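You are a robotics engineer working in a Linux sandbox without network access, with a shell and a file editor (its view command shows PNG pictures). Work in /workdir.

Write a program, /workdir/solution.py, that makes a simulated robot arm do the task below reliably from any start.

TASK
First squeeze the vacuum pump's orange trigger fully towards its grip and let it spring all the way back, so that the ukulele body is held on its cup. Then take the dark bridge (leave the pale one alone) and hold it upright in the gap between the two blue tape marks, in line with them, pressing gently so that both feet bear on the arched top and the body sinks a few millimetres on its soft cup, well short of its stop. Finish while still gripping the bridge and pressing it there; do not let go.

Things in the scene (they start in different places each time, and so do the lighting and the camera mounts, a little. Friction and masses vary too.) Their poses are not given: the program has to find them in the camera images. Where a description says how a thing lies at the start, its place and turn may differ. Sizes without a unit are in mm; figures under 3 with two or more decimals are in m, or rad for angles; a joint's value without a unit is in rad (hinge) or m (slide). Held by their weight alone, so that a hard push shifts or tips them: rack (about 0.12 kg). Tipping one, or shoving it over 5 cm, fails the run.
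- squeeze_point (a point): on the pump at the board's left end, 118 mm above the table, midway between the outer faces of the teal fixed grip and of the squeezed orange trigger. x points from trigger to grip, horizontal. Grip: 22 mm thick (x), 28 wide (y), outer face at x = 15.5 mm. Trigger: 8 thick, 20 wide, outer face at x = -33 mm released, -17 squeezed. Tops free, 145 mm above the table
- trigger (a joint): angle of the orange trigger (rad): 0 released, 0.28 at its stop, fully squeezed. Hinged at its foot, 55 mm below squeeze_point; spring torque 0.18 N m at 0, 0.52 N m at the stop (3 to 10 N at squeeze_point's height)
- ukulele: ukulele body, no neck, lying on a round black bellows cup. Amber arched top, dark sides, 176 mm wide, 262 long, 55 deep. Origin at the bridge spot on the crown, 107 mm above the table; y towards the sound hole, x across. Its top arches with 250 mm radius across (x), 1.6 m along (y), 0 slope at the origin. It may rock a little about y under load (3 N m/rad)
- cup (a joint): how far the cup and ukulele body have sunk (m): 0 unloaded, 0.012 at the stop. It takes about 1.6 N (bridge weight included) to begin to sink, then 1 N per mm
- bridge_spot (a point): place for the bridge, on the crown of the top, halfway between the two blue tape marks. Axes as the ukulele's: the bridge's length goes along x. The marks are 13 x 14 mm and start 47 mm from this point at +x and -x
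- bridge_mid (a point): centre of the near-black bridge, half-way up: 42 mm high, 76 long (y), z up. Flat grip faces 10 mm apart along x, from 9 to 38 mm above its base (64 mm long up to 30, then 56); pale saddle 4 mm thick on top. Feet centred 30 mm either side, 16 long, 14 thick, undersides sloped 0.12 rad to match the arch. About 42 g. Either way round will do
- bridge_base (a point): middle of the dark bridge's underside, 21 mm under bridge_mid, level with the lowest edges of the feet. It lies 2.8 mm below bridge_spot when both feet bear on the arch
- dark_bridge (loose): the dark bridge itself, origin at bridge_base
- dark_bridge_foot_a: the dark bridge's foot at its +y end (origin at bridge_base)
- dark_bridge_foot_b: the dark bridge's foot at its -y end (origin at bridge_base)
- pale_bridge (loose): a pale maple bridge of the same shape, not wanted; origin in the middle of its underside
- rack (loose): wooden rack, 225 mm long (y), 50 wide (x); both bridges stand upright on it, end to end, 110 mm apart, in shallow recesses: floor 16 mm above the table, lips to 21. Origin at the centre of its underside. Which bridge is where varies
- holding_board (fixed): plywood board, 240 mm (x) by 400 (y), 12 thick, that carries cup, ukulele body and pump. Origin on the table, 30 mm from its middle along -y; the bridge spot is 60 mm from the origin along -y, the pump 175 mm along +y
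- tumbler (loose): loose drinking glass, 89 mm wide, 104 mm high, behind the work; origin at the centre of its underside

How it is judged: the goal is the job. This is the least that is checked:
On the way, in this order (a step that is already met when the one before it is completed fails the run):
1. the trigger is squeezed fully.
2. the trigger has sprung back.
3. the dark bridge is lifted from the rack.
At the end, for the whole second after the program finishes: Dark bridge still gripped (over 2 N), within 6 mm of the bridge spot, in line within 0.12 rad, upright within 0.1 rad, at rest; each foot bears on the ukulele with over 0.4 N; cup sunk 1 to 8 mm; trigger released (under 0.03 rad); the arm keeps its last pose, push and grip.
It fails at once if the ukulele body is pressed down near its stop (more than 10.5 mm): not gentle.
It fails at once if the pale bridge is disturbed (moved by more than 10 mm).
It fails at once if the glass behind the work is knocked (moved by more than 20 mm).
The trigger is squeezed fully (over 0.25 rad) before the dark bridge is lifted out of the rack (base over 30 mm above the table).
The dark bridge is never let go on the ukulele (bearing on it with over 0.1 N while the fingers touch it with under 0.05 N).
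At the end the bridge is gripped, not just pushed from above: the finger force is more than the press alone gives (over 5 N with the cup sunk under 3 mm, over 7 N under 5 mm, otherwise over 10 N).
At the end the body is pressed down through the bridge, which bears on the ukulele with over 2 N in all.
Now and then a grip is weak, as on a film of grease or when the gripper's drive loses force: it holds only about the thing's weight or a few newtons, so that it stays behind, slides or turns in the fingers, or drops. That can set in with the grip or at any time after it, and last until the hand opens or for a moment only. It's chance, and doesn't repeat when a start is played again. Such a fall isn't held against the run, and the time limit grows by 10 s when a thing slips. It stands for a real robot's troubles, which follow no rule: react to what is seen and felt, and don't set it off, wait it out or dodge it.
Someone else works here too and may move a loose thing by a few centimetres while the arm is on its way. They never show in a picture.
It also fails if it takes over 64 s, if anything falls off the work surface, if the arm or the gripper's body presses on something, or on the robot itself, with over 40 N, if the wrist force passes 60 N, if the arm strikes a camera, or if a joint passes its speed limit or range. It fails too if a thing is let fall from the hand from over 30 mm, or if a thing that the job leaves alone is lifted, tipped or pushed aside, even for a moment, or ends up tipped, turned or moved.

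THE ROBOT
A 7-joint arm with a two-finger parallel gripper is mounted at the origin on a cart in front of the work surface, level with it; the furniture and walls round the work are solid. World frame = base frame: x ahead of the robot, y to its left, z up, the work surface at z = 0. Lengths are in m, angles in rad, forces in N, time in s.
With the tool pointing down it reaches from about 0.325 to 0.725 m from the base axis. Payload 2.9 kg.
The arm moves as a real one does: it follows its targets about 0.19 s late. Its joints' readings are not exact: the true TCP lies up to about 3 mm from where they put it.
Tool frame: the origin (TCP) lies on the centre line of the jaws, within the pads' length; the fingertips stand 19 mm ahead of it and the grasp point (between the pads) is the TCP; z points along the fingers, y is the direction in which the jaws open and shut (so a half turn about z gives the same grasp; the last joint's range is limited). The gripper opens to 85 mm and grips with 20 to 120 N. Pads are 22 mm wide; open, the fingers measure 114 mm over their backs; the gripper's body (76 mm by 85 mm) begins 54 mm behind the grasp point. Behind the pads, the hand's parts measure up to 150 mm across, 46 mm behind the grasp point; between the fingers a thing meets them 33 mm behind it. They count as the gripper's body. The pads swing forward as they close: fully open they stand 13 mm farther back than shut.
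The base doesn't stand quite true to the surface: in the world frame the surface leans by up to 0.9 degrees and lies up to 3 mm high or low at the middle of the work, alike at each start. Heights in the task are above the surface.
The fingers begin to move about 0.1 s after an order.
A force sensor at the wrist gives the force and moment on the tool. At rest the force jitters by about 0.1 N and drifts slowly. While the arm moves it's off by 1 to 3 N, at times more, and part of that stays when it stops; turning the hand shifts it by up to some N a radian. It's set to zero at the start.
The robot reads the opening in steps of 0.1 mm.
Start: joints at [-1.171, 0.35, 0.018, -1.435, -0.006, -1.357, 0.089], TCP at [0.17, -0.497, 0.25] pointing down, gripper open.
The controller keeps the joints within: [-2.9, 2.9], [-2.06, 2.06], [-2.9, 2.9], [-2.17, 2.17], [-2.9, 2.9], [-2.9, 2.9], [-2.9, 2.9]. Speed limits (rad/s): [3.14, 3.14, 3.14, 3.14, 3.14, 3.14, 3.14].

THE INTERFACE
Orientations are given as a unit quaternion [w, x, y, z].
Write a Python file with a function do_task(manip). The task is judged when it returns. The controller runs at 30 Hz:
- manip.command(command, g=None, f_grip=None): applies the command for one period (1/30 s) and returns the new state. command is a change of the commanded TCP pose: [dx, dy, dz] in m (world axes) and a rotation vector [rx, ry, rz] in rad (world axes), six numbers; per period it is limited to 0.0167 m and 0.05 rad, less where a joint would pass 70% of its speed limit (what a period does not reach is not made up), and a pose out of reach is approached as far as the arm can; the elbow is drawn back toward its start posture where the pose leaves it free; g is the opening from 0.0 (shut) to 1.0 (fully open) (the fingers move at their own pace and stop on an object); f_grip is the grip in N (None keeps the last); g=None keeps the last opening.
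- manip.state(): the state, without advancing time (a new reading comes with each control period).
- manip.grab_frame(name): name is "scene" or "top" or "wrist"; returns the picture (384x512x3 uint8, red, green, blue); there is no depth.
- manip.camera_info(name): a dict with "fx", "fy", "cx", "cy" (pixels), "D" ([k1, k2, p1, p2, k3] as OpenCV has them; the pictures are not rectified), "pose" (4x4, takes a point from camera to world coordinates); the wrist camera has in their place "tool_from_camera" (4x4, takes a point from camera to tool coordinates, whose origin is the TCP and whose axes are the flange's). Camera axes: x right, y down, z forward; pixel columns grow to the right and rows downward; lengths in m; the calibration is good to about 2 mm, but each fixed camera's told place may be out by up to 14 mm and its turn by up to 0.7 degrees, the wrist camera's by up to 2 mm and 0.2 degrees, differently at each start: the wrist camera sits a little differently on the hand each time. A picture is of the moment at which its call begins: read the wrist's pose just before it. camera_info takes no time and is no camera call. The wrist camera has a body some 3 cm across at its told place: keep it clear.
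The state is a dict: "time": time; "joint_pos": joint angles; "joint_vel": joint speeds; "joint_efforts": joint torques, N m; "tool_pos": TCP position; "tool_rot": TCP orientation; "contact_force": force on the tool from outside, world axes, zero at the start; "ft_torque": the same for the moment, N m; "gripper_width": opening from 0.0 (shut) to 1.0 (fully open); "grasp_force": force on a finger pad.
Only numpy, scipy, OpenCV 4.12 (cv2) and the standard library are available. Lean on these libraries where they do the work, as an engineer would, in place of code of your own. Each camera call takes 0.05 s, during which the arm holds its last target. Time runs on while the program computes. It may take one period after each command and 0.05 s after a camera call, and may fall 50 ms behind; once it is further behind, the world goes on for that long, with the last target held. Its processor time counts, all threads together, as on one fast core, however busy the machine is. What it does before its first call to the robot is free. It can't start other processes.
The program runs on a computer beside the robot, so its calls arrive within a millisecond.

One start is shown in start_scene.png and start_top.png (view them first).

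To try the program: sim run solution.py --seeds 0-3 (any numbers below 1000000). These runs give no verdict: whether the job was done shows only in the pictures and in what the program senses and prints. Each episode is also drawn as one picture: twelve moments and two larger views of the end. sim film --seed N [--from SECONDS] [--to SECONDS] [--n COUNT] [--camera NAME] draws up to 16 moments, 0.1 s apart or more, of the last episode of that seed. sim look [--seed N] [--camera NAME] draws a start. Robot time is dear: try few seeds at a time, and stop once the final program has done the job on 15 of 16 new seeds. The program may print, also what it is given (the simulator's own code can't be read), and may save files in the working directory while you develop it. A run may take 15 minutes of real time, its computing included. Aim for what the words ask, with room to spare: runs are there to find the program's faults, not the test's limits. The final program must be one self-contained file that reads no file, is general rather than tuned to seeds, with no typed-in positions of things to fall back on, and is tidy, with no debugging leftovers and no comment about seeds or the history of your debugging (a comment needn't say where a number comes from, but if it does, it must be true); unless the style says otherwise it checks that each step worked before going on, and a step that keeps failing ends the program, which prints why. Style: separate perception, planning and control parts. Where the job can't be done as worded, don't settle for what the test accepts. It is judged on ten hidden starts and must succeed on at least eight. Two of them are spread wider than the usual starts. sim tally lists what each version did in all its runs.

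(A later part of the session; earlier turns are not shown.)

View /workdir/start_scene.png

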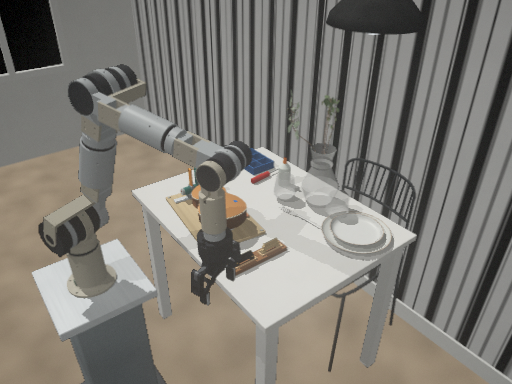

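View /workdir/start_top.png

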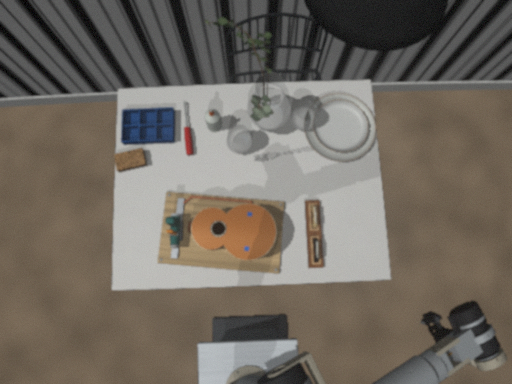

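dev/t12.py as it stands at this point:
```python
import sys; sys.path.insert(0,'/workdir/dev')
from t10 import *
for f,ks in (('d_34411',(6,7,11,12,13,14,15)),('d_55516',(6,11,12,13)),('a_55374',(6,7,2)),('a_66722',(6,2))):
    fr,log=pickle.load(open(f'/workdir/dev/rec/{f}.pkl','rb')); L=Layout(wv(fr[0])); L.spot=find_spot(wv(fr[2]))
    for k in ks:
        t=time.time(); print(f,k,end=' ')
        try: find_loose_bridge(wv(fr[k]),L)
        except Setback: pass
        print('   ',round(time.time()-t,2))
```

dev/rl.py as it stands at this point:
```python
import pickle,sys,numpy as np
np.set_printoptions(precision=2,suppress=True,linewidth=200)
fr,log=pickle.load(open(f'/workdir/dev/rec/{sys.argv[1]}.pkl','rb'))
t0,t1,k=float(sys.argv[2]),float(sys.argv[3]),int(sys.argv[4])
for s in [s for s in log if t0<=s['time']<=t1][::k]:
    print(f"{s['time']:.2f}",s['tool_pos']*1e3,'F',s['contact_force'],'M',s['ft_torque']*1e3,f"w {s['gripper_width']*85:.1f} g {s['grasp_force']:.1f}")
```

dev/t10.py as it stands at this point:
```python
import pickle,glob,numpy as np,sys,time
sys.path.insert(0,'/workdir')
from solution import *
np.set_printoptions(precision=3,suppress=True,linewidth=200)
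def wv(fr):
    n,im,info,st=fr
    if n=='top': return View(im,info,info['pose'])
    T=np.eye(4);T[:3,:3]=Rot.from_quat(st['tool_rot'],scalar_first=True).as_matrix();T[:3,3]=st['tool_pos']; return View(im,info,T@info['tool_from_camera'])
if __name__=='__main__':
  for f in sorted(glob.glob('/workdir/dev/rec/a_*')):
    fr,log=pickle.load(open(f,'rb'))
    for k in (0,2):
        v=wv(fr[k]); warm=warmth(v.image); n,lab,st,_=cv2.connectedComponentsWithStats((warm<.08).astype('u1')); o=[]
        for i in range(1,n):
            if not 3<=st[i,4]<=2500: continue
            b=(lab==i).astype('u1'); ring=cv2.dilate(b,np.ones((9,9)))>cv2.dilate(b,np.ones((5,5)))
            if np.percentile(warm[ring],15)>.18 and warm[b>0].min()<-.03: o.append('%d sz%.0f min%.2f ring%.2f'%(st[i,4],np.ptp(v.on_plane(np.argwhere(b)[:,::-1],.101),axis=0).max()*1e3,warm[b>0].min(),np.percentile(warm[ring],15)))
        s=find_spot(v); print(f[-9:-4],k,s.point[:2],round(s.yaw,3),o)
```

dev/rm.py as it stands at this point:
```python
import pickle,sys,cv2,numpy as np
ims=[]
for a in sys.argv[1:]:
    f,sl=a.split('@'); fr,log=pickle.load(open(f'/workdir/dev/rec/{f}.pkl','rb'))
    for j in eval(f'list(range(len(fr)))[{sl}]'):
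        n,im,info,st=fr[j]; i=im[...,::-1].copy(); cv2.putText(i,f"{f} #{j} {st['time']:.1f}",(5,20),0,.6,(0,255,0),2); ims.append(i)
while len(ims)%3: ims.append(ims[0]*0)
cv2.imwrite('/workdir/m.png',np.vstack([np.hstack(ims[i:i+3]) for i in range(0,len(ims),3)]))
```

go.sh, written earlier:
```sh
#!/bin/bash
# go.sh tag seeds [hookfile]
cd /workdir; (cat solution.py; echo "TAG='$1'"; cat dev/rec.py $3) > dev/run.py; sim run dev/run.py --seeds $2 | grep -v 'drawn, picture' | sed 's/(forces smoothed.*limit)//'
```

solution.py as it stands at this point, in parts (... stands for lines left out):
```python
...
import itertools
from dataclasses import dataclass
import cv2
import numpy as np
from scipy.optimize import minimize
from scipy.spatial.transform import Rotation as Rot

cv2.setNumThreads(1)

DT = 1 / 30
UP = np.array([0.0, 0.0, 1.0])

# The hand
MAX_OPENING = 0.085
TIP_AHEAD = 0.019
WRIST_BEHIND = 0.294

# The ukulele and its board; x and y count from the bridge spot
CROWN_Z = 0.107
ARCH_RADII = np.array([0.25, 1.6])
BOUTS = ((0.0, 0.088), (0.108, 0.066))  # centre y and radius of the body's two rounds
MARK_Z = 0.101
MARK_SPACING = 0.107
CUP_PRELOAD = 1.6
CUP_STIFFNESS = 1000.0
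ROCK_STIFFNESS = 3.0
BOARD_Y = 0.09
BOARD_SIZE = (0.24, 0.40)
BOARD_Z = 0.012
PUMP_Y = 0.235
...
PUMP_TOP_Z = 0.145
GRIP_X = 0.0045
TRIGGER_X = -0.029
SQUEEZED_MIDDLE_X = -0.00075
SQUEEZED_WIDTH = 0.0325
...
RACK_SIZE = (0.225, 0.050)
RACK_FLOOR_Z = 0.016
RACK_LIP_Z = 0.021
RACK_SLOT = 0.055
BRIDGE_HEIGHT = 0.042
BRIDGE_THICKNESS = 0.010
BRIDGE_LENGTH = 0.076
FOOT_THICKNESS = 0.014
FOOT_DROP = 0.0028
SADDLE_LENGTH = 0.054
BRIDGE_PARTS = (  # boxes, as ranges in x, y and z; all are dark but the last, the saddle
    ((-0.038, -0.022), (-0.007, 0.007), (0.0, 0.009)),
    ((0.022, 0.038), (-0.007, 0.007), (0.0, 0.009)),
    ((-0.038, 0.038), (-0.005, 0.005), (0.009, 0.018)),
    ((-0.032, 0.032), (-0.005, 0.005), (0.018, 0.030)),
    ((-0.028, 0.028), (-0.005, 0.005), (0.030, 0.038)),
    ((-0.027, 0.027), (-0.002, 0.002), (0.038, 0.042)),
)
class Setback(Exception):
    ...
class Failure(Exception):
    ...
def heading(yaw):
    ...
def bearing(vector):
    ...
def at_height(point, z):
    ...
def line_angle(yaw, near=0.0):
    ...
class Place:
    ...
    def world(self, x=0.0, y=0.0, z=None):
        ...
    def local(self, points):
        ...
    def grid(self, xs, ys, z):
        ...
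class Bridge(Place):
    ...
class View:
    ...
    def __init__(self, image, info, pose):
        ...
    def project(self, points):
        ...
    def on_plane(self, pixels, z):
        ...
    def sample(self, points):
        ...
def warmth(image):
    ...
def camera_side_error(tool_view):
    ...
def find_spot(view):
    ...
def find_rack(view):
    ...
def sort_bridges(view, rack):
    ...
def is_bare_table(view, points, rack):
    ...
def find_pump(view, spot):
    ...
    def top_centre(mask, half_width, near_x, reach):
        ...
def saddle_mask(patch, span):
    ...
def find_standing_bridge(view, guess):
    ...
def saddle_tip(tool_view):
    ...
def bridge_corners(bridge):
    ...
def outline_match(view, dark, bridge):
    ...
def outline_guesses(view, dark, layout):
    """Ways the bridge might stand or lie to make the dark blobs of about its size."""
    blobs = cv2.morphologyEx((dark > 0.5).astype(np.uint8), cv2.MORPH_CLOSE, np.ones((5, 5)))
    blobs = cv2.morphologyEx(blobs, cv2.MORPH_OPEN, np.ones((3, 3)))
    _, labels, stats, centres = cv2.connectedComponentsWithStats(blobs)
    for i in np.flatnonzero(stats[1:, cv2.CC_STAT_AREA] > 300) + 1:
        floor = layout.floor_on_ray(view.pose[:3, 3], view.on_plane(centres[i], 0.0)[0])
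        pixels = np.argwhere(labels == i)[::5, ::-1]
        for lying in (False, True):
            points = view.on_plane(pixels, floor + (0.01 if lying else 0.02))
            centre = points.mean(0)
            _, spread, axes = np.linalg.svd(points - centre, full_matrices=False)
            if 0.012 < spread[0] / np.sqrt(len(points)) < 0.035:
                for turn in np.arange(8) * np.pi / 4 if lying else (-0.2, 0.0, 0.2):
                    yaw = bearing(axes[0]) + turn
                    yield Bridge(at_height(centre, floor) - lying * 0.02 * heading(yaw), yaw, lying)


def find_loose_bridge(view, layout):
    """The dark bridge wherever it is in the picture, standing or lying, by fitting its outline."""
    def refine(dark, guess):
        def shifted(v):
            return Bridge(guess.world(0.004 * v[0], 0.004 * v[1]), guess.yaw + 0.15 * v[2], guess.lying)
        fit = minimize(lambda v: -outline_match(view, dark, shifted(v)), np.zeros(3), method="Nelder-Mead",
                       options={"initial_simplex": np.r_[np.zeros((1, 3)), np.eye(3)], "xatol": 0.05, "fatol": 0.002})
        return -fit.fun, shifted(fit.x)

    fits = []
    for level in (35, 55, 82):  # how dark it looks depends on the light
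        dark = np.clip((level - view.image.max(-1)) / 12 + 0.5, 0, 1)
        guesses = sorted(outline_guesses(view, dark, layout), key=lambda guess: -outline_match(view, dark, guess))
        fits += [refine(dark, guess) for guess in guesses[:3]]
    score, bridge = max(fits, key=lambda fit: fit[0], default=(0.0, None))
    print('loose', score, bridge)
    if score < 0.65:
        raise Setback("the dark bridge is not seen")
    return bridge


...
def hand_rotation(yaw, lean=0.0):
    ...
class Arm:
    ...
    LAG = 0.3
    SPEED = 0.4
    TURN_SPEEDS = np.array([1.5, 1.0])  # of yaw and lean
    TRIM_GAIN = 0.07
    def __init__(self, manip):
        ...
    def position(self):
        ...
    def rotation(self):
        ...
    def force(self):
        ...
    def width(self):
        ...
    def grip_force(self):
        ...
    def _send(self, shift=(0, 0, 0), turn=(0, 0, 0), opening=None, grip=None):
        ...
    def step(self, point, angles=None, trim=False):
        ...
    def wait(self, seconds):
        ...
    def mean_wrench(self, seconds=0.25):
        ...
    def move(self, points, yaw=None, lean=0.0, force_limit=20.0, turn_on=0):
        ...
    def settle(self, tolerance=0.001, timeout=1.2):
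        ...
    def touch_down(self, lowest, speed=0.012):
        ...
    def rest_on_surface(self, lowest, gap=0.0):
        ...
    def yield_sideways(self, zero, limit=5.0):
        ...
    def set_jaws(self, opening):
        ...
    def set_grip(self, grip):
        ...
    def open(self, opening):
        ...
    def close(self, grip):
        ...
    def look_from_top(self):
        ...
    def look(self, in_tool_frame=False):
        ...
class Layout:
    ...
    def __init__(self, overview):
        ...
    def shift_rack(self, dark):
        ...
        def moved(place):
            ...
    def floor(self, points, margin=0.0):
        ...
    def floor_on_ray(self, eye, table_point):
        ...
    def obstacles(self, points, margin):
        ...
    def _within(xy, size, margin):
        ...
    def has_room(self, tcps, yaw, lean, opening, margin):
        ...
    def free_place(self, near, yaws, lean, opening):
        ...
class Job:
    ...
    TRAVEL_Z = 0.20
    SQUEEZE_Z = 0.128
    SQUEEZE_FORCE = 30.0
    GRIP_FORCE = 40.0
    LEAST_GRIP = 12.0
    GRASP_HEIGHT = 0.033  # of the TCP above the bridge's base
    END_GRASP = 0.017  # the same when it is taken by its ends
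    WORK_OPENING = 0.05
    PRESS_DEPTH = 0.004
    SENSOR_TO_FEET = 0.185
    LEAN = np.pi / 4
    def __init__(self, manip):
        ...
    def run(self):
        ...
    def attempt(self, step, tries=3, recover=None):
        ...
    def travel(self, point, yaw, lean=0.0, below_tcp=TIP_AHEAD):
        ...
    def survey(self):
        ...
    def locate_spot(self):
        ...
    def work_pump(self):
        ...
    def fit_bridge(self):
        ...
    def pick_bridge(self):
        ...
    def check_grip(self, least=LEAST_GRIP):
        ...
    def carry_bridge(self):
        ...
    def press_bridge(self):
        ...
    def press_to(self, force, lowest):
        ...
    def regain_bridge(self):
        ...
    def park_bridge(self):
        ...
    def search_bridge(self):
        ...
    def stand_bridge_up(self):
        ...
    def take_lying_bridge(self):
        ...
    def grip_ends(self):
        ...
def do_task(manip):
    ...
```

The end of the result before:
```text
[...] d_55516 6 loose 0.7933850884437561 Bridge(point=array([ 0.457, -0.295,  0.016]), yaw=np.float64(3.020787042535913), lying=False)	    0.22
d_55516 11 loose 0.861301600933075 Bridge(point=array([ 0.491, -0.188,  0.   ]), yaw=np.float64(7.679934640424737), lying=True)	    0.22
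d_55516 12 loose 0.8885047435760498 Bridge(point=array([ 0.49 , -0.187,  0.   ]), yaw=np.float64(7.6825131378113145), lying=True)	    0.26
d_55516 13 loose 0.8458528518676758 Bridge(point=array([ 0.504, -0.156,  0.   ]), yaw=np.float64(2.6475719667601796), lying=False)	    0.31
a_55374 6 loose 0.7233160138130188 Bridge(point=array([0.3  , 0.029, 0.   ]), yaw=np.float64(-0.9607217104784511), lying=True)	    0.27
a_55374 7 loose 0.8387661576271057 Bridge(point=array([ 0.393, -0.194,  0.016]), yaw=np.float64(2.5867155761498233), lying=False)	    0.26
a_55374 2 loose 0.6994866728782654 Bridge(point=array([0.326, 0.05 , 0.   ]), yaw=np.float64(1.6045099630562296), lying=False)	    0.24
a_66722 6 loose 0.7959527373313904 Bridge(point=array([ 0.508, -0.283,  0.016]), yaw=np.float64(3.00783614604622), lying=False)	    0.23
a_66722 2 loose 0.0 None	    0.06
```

```bash
cd /workdir; python3 - <<'E'
s=open('solution.py').read()
def rep(a,b):
    global s
    assert s.count(a)==1,(s.count(a),a); s=s.replace(a,b)
rep("(35, 55, 82)","(24, 36, 55, 82)")
rep("            if 0.012 < spread[0] / np.sqrt(len(points)) < 0.035:","            if 0.012 < spread[0] / np.sqrt(len(points)) < 0.035 and np.linalg.norm(centre[:2]) > NEAREST_REACH:")
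rep("WRIST_BEHIND = 0.294\n","WRIST_BEHIND = 0.294\nNEAREST_REACH = 0.34\n")
rep("# The hand\n","# The hand and the arm\n")
open('solution.py','w').write(s)
E
python3 dev/t12.py | paste - - | grep a_
cat > dev/h_multi.py <<'E'
def HOOK(s,c,g,f):
    if not s.log: s.n=0; s.p0=None; s.fake=0; return c,g,f
    st=s.log[-1]; p=st['tool_pos']; held=8<st['gripper_width']*85<11 and st['grasp_force']>20
    if held and s.p0 is None: s.p0=p
    if g is not None and g>0.3: s.fake=0
    if s.p0 is None: return c,g,f
    d=np.linalg.norm((p-s.p0)[:2]); far=d>0.12 and np.linalg.norm(c[:3])<0.0006
    if s.n==0 and held:
        go={'weak_hover':far,'weak_rack':p[2]>s.p0[2]+.003,'stay':np.linalg.norm(c[:3])>1e-5,'drop_uke':far,'slide':d>.05,
            'left_uke':far and st['contact_force'][2]>3,'drop':d>DIST}[MODE]
        if go: s.n=1; print('INJECT',MODE,st['time'],p)
    if s.n:
        if MODE[:4]=='weak': s.fake=s.fake or s.n==1
        elif MODE=='slide': g={1:.135,2:0.}.get(s.n,g)
        elif MODE in('stay','left_uke'):
            if g is not None and g>.3: s.n=999
            if s.n<999:
                if s.n==1: s.z0=p[2]
                g=.135 if p[2]<s.z0+.032 else 0.
        elif s.n<=7: g=0.2 if s.n<7 else 0.0
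        s.n+=1
    return c,g,f
E
t(){ (cat dev/h_multi.py; echo "MODE='$1'; DIST=${3:-0}") > dev/h.py; dev/go.sh $1 $2-$2 dev/h.py; }
t weak_hover 4; t weak_rack 5; t stay 6; t left_uke 8; t slide 9
```

```text
a_55374 6 loose 0.689990758895874 Bridge(point=array([ 0.394, -0.194,  0.016]), yaw=np.float64(2.588711198419547), lying=False)	    0.2
a_55374 7 loose 0.8387661576271057 Bridge(point=array([ 0.393, -0.194,  0.016]), yaw=np.float64(2.5867155761498233), lying=False)	    0.32
a_55374 2 loose 0.49807408452033997 Bridge(point=array([0.513, 0.148, 0.104]), yaw=np.float64(-1.3525799669506766), lying=True)	    0.14
a_66722 6 loose 0.7959527373313904 Bridge(point=array([ 0.508, -0.283,  0.016]), yaw=np.float64(3.00783614604622), lying=False)	    0.24
a_66722 2 loose 0.0 None	    0.07
seed 4: ran (51.27 s, 0.15 s of it while the program computed)
  peaks : {'wrist_N': 19.08, 'joint_speed': 0.4}
  printed:
    pump 0.030629247669624264 0.03147687353629977 30.094273150898516 True
    pick Bridge(point=array([ 0.4648, -0.19  ,  0.016 ]), yaw=np.float64(0.05013620071229008), lying=False) [0.0262 0.    ]
    seat 16.2 [ 0.0264 -0.0002] 44.730348148448094
    INJECT weak_hover 17.85 [0.5362 0.0271 0.1588]
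    seat 18.55 [ 0.0266 -0.0002] 6.0
    boost 6.0
    18.8 s, fit bridge: the grip is weak (6 N)
    pick Bridge(point=array([ 0.376 ,  0.1815, -0.0141]), yaw=np.float64(-0.22930547216662434), lying=False) [ 0.0268 -0.0002]
    seat 28.5 [ 0.0272 -0.001 ] 43.329804707318544
    seat 30.75 [ 0.0278 -0.001 ] 43.3099715039134
    32.9 s, fit bridge: there was no contact where it was expected
    pick Bridge(point=array([ 0.3814,  0.18  , -0.0127]), yaw=np.float64(-0.23330880910214757), lying=False) [ 0.0264 -0.0018]
    seat 44.4 [ 0.0268 -0.0008] 44.29524831008166
    seat 46.7167 [ 0.0272 -0.0008] 44.19983346713707
    press 0.12593777442437673 0.0041169178973412685 [-0.0052  0.1235  5.9168  0.0439  0.0501 -0.0007] 0.05274070422460956 [ 0.0001 -0.    ]
    seat 49.8667 [ 0.0274 -0.0008] 44.927523261867464
    Done: pressing with 5.9 N, sunk 4.1 mm, gripping with 45 N.
    rec weak_hover_1442
1 run
seed 5: ran (30.68 s, 0.22 s of it while the program computed)
  peaks : {'wrist_N': 12.97, 'joint_speed': 0.34}
  printed:
    pump 0.0305563387567645 0.031228044496487122 29.19371735304594 True
    pick Bridge(point=array([ 0.5081, -0.2818,  0.016 ]), yaw=np.float64(-0.131986296125159), lying=False) [ 0.0268 -0.0008]
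    INJECT weak_rack 17.05 [ 0.5088 -0.2822  0.0504]
    seat 17.3167 [ 0.027  -0.0004] 6.0
    boost 6.0
    17.6 s, fit bridge: the grip is weak (6 N)
    pick Bridge(point=array([ 0.5083, -0.2818,  0.016 ]), yaw=np.float64(-0.1346002992809221), lying=False) [ 0.0274 -0.0002]
    seat 24.1667 [ 0.0276 -0.0002] 44.88877315838181
    seat 26.8167 [ 0.0278 -0.0002] 44.82923802002915
    press 0.1327353456475486 0.0038512131342794964 [-0.1924  0.4354  5.6688  0.0705  0.0134 -0.0015] -0.02321661845803678 [-0.0001 -0.0001]
    seat 29.2667 [ 0.0278 -0.0002] 45.5482385790674
    Done: pressing with 5.7 N, sunk 3.9 mm, gripping with 46 N.
    rec weak_rack_66722
1 run
seed 6: ran (31.39 s, 0.23 s of it while the program computed)
  peaks : {'wrist_N': 12.99, 'joint_speed': 0.41}
  printed:
    pump 0.03127804797828677 0.03147687353629977 30.799158364534378 True
    pick Bridge(point=array([ 0.5421, -0.2954,  0.016 ]), yaw=np.float64(0.10709187680883647), lying=False) [ 0.0282 -0.001 ]
    INJECT stay 16.7917 [ 0.5415 -0.2957  0.0474]
    seat 17.3083 [0.0326 0.0008] 0.0
    17.3 s, fit bridge: the bridge has shifted in the fingers
    pick Bridge(point=array([ 0.5459, -0.3023,  0.016 ]), yaw=np.float64(0.06896235098846337), lying=False) [ 0.028  -0.0012]
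    seat 24.4417 [ 0.0284 -0.0004] 45.05714622326195
    seat 27.3583 [ 0.0284 -0.0004] 45.00636326672975
    press 0.13106678027828456 0.004089101981424648 [-0.0639  0.224   5.7134  0.0397  0.0075 -0.005 ] -0.004437755043805425 [-0.0002 -0.0002]
    seat 30.0417 [ 0.0284 -0.0004] 45.72132335859351
    Done: pressing with 5.7 N, sunk 4.1 mm, gripping with 46 N.
    rec stay_8305
1 run
seed 8: ran (32.47 s, 0.31 s of it while the program computed)
  peaks : {'wrist_N': 11.5, 'joint_speed': 0.32}
  printed:
    pump 0.031345449005463655 0.03147687353629977 32.80410036910325 True
    pick Bridge(point=array([ 0.4609, -0.2614,  0.016 ]), yaw=np.float64(0.321076329764711), lying=False) [ 0.0274 -0.001 ]
    seat 16.1417 [ 0.0272 -0.0004] 44.92592273685659
    seat 18.5917 [ 0.0272 -0.0004] 44.806320250499994
    INJECT left_uke 20.2417 [ 0.5786 -0.0151  0.1314]
    21.0 s, fit bridge: the bridge gives way in the fingers
    21.9 s, park bridge: the bridge has slipped out of the fingers
    loose 0.7883520722389221 Bridge(point=array([ 0.5776, -0.016 ,  0.107 ]), yaw=np.float64(-2.9484115595080915), lying=False)
    pick Bridge(point=array([ 0.5822, -0.0147,  0.107 ]), yaw=np.float64(0.18618223415551127), lying=False) [ 0.026  -0.0008]
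    seat 28.0583 [0.026  0.0002] 44.367943704128265
    seat 29.1083 [0.026  0.0002] 44.35504227876663
    press 0.13936238907770937 0.0037780723761099144 [ 0.1468  0.1302  5.4875  0.0199 -0.0266 -0.0063] 0.0013518516032680345 [ 0.0002 -0.0002]
    seat 31.125 [0.026  0.0002] 45.02074509859085
    Done: pressing with 5.5 N, sunk 3.8 mm, gripping with 45 N.
    rec left_uke_53709
1 run
seed 9: stopped at 64.00 s: out of time (64.0 s)
  peaks : {'wrist_N': 16.74, 'joint_speed': 0.37}
  printed:
    pump 0.03244427635977344 0.03185011709601873 31.203474118374288 True
    pick Bridge(point=array([ 0.5226, -0.3409,  0.016 ]), yaw=np.float64(-0.35971388648254954), lying=False) [ 0.027  -0.0004]
    seat 17.3 [ 0.0274 -0.0002] 44.616418182849884
    INJECT slide 18.2833 [ 0.5325 -0.2891  0.1628]
    seat 20.5833 [0.03   0.0002] 44.23744037747383
    20.6 s, fit bridge: the bridge has shifted in the fingers
    pick Bridge(point=array([ 0.4221, -0.1395, -0.    ]), yaw=np.float64(0.18010331995793272), lying=False) [0.0244 0.    ]
    seat 29.6 [ 0.0248 -0.0002] 44.47647475433769
    seat 31.65 [ 0.0262 -0.0002] 44.433470635704
    31.6 s, fit bridge: the bridge has shifted in the fingers
    pick Bridge(point=array([ 0.4206, -0.1398, -0.    ]), yaw=np.float64(0.18149200834210477), lying=False) [ 0.0238 -0.0002]
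    seat 40.7667 [ 0.024  -0.0002] 44.40310926642269
    seat 42.7833 [ 0.0254 -0.0002] 44.37318427255377
    42.8 s, fit bridge: the bridge has shifted in the fingers
    pick Bridge(point=array([ 0.42  , -0.1399, -0.    ]), yaw=np.float64(0.18239475173811925), lying=False) [ 0.0236 -0.0004]
    seat 51.8667 [ 0.0238 -0.0002] 44.44687911076471
    seat 53.8833 [ 0.0254 -0.0002] 44.41574167460203
    53.9 s, fit bridge: the bridge has shifted in the fingers
    pick Bridge(point=array([ 0.4197, -0.14  , -0.    ]), yaw=np.float64(0.18314618723240894), lying=False) [ 0.0238 -0.0004]
    seat 62.9667 [ 0.024  -0.0002] 44.46439805673435
1 run
```

```bash
cd /workdir; python3 dev/rl.py stay_8305 16.2 23 4; ls dev/rec | grep slide; cat > dev/t13.py <<'E'
import sys; sys.path.insert(0,'/workdir/dev')
from t10 import *
fr,log=pickle.load(open('/workdir/dev/rec/weak_hover_1442.pkl','rb'))
for k,f in enumerate(fr): print(k,f[3]['time'],f[3]['tool_pos'])
E
python3 dev/t13.py; python3 dev/rm.py weak_hover_1442@12:18 stay_8305@8:14; sim film --seed 9 --from 27 --to 33 --n 6 --camera wrist
```

View /workdir/m.png

```text
16.21 [ 541.74 -296.07   48.91] F [-1.4  -0.45  0.25] M [-13.46  38.67 -42.19] w 50.0 g 0.0
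16.39 [ 541.68 -295.76   48.27] F [-1.5  -0.52  0.17] M [-24.17  50.49 -35.17] w 50.0 g 0.0
16.52 [ 541.59 -295.65   47.88] F [-1.29 -0.47  0.26] M [-24.2   40.86 -30.94] w 31.9 g 0.0
16.66 [ 541.5  -295.6    47.49] F [-1.32 -0.42  0.04] M [-18.72  26.39 -20.36] w 11.9 g 0.0
16.79 [ 541.53 -295.65   47.44] F [-1.41 -0.1   2.83] M [ 31.76  64.9  -30.25] w 9.1 g 45.3
16.98 [ 541.51 -295.61   47.19] F [-1.47 -0.68 -0.13] M [-25.99  22.52 -33.66] w 11.2 g 0.0
17.11 [ 541.02 -295.27   51.  ] F [-1.5  -0.07  0.53] M [-24.48  47.65 -37.19] w 11.4 g 0.0
17.24 [ 539.71 -294.82   56.07] F [-1.59 -0.16  0.2 ] M [-22.66  43.1  -50.4 ] w 11.4 g 0.0
17.43 [ 540.82 -295.26   59.39] F [-1.44 -0.02  0.05] M [-22.32  53.83 -43.62] w 11.4 g 0.0
17.56 [ 541.34 -295.48   60.19] F [-1.32 -0.19 -0.11] M [ -7.25  33.54 -45.7 ] w 11.4 g 0.0
17.69 [ 541.6  -295.63   60.55] F [-1.67 -0.12 -0.13] M [  2.96  48.69 -40.58] w 11.4 g 0.0
17.82 [ 541.82 -295.73   60.8 ] F [-1.38 -0.25 -0.11] M [  0.47  42.12 -50.08] w 11.4 g 0.0
17.96 [ 542.04 -295.83   61.  ] F [-1.55 -0.24 -0.1 ] M [ -1.84  32.1  -30.89] w 11.4 g 0.0
18.09 [ 542.2 -295.9   61. ] F [-1.6  -0.2  -0.21] M [ -1.06  44.45 -44.89] w 11.4 g 0.0
18.23 [ 542.62 -296.     60.95] F [-1.8  -0.25 -0.31] M [ -6.96  61.35 -45.47] w 11.4 g 0.0
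18.36 [ 543.94 -296.5    60.65] F [-1.72 -0.42  0.47] M [ -2.9   36.23 -49.26] w 11.4 g 0.0
18.49 [ 543.19 -296.08   58.83] F [-1.48 -0.26  0.15] M [-11.8   48.93 -46.25] w 11.4 g 0.0
18.62 [ 542.39 -295.67   56.29] F [-1.31 -0.27  0.07] M [ -8.64  51.3  -34.24] w 11.4 g 0.0
18.76 [ 541.54 -295.21   52.74] F [-1.27 -0.26  0.03] M [-24.81  42.39 -32.07] w 11.4 g 0.0
18.89 [ 541.19 -295.08   49.83] F [-1.66 -0.54  0.06] M [-37.48  37.75 -42.9 ] w 11.4 g 0.1
19.02 [ 541.17 -295.08   47.37] F [-1.6  -0.29  0.37] M [-33.21  40.55 -39.05] w 11.4 g 0.1
19.16 [ 541.33 -295.11   45.16] F [-1.59 -0.37  0.33] M [-41.85  33.48 -40.24] w 11.4 g 0.1
19.29 [ 541.55 -295.11   43.07] F [-1.47 -0.08  0.24] M [-23.21  41.55 -31.77] w 11.4 g 0.0
19.43 [ 541.74 -295.13   41.01] F [-1.31 -0.4   0.4 ] M [-19.66  40.76 -43.23] w 11.4 g 0.0
19.56 [ 541.77 -295.18   40.75] F [-2.25  0.44 10.16] M [ 65.14 225.9  -54.72] w 11.4 g 4.9
19.69 [ 541.79 -295.21   40.76] F [-3.23  0.95 10.71] M [149.88 355.65 -34.69] w 11.4 g 5.3
19.82 [ 541.8  -295.2    40.74] F [-3.82  1.44 11.56] M [247.65 522.12 -32.92] w 11.4 g 5.7
19.96 [ 542.12 -294.87   40.71] F [-3.11  3.54 11.53] M [499.36 334.15 -37.81] w 14.9 g 5.5
20.09 [ 543.98 -290.94   39.96] F [-1.59 -0.    0.29] M [ 27.11  73.3  -34.  ] w 34.6 g 0.1
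20.23 [ 543.62 -291.59   39.78] F [-1.51 -0.46  0.32] M [-39.81  40.94 -39.61] w 49.9 g 0.0
20.36 [ 541.78 -295.16   39.84] F [-1.66 -0.34 -0.1 ] M [-16.86  43.66 -37.63] w 50.0 g 0.0
20.49 [ 537.32 -297.26   42.88] F [-1.53  0.31 -0.65] M [-22.37  35.08 -39.03] w 50.0 g 0.0
20.62 [ 537.79 -296.04   63.74] F [-1.9  -0.01 -0.03] M [-12.56  32.21 -45.07] w 50.0 g 0.0
20.76 [ 540.23 -295.44   89.69] F [-1.67 -0.65  1.17] M [ -8.62  39.19 -29.02] w 50.0 g 0.0
20.89 [ 539.06 -295.36  110.64] F [-1.37 -0.38  1.1 ] M [-16.09  17.1  -39.23] w 50.0 g 0.0
21.02 [ 534.12 -295.79  123.42] F [-1.06 -0.61  0.71] M [-22.52   1.89 -30.85] w 50.0 g 0.0
21.16 [ 520.59 -294.96  125.7 ] F [-1.92 -0.12  0.07] M [  4.32  51.08 -38.35] w 50.0 g 0.0
21.29 [ 513.15 -299.48  126.03] F [-1.43  0.18 -0.25] M [-18.82  63.63 -39.1 ] w 50.0 g 0.0
21.43 [ 510.24 -302.12  125.95] F [-1.14  0.49  0.08] M [ 25.    26.42 -41.95] w 50.0 g 0.0
21.61 [ 511.9  -299.37  125.86] F [-1.35 -0.3   0.12] M [ -8.87  35.55 -37.35] w 50.0 g 0.0
21.74 [ 515.07 -299.63  122.83] F [-2.35 -0.04  1.17] M [  1.63  81.75 -43.76] w 50.0 g 0.0
21.88 [ 526.41 -301.55  110.5 ] F [-1.28 -0.21  1.07] M [-18.99  53.69 -37.56] w 50.0 g 0.0
22.01 [ 538.71 -302.16   97.95] F [-1.15  0.28 -0.26] M [ -2.5   28.03 -31.26] w 50.0 g 0.0
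22.14 [ 544.82 -301.03   92.66] F [-1.26 -0.39  0.06] M [-19.6   38.91 -36.06] w 50.0 g 0.0
22.27 [ 546.83 -300.33   91.49] F [-1.67 -0.2   0.29] M [-16.27  44.83 -39.19] w 50.0 g 0.0
22.51 [ 547.34 -300.49   91.03] F [-1.63 -0.32  0.22] M [-14.33  47.68 -43.23] w 50.0 g 0.0
22.64 [ 548.09 -301.49   89.17] F [-1.76  0.31  0.09] M [ -0.28  56.38 -33.43] w 50.0 g 0.0
22.77 [ 549.34 -302.67   78.5 ] F [-1.27 -0.49  0.76] M [-17.4   41.36 -20.81] w 50.0 g 0.0
22.91 [ 547.57 -301.99   61.42] F [-1.27  0.25 -0.3 ] M [-14.94  40.99 -32.24] w 50.0 g 0.0
0 0.0 [ 0.174 -0.496  0.25 ]
1 3.75 [0.508 0.038 0.2  ]
2 3.8 [0.508 0.038 0.2  ]
3 5.8833 [0.592 0.258 0.2  ]
4 6.6333 [0.606 0.259 0.185]
5 10.25 [0.61  0.256 0.182]
6 12.9333 [ 0.422 -0.185  0.128]
7 13.9833 [ 0.465 -0.189  0.092]
8 15.1333 [ 0.465 -0.19   0.049]
9 15.6833 [ 0.465 -0.19   0.048]
10 16.2 [ 0.463 -0.189  0.059]
11 18.55 [0.538 0.028 0.145]
12 25.5 [0.35  0.188 0.109]
13 26.3833 [0.381 0.179 0.075]
14 27.4333 [0.376 0.182 0.019]
15 27.9833 [0.376 0.182 0.018]
16 28.5 [0.374 0.18  0.027]
17 30.75 [0.538 0.029 0.145]
18 40.3333 [0.35  0.188 0.109]
19 41.25 [0.386 0.177 0.074]
20 43.3333 [0.381 0.179 0.02 ]
21 43.8833 [0.381 0.18  0.021]
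22 44.4 [0.381 0.18  0.032]
23 46.7167 [0.538 0.028 0.146]
24 49.8667 [0.538 0.028 0.122]
picture: /workdir/pics/part_1_9.png
```

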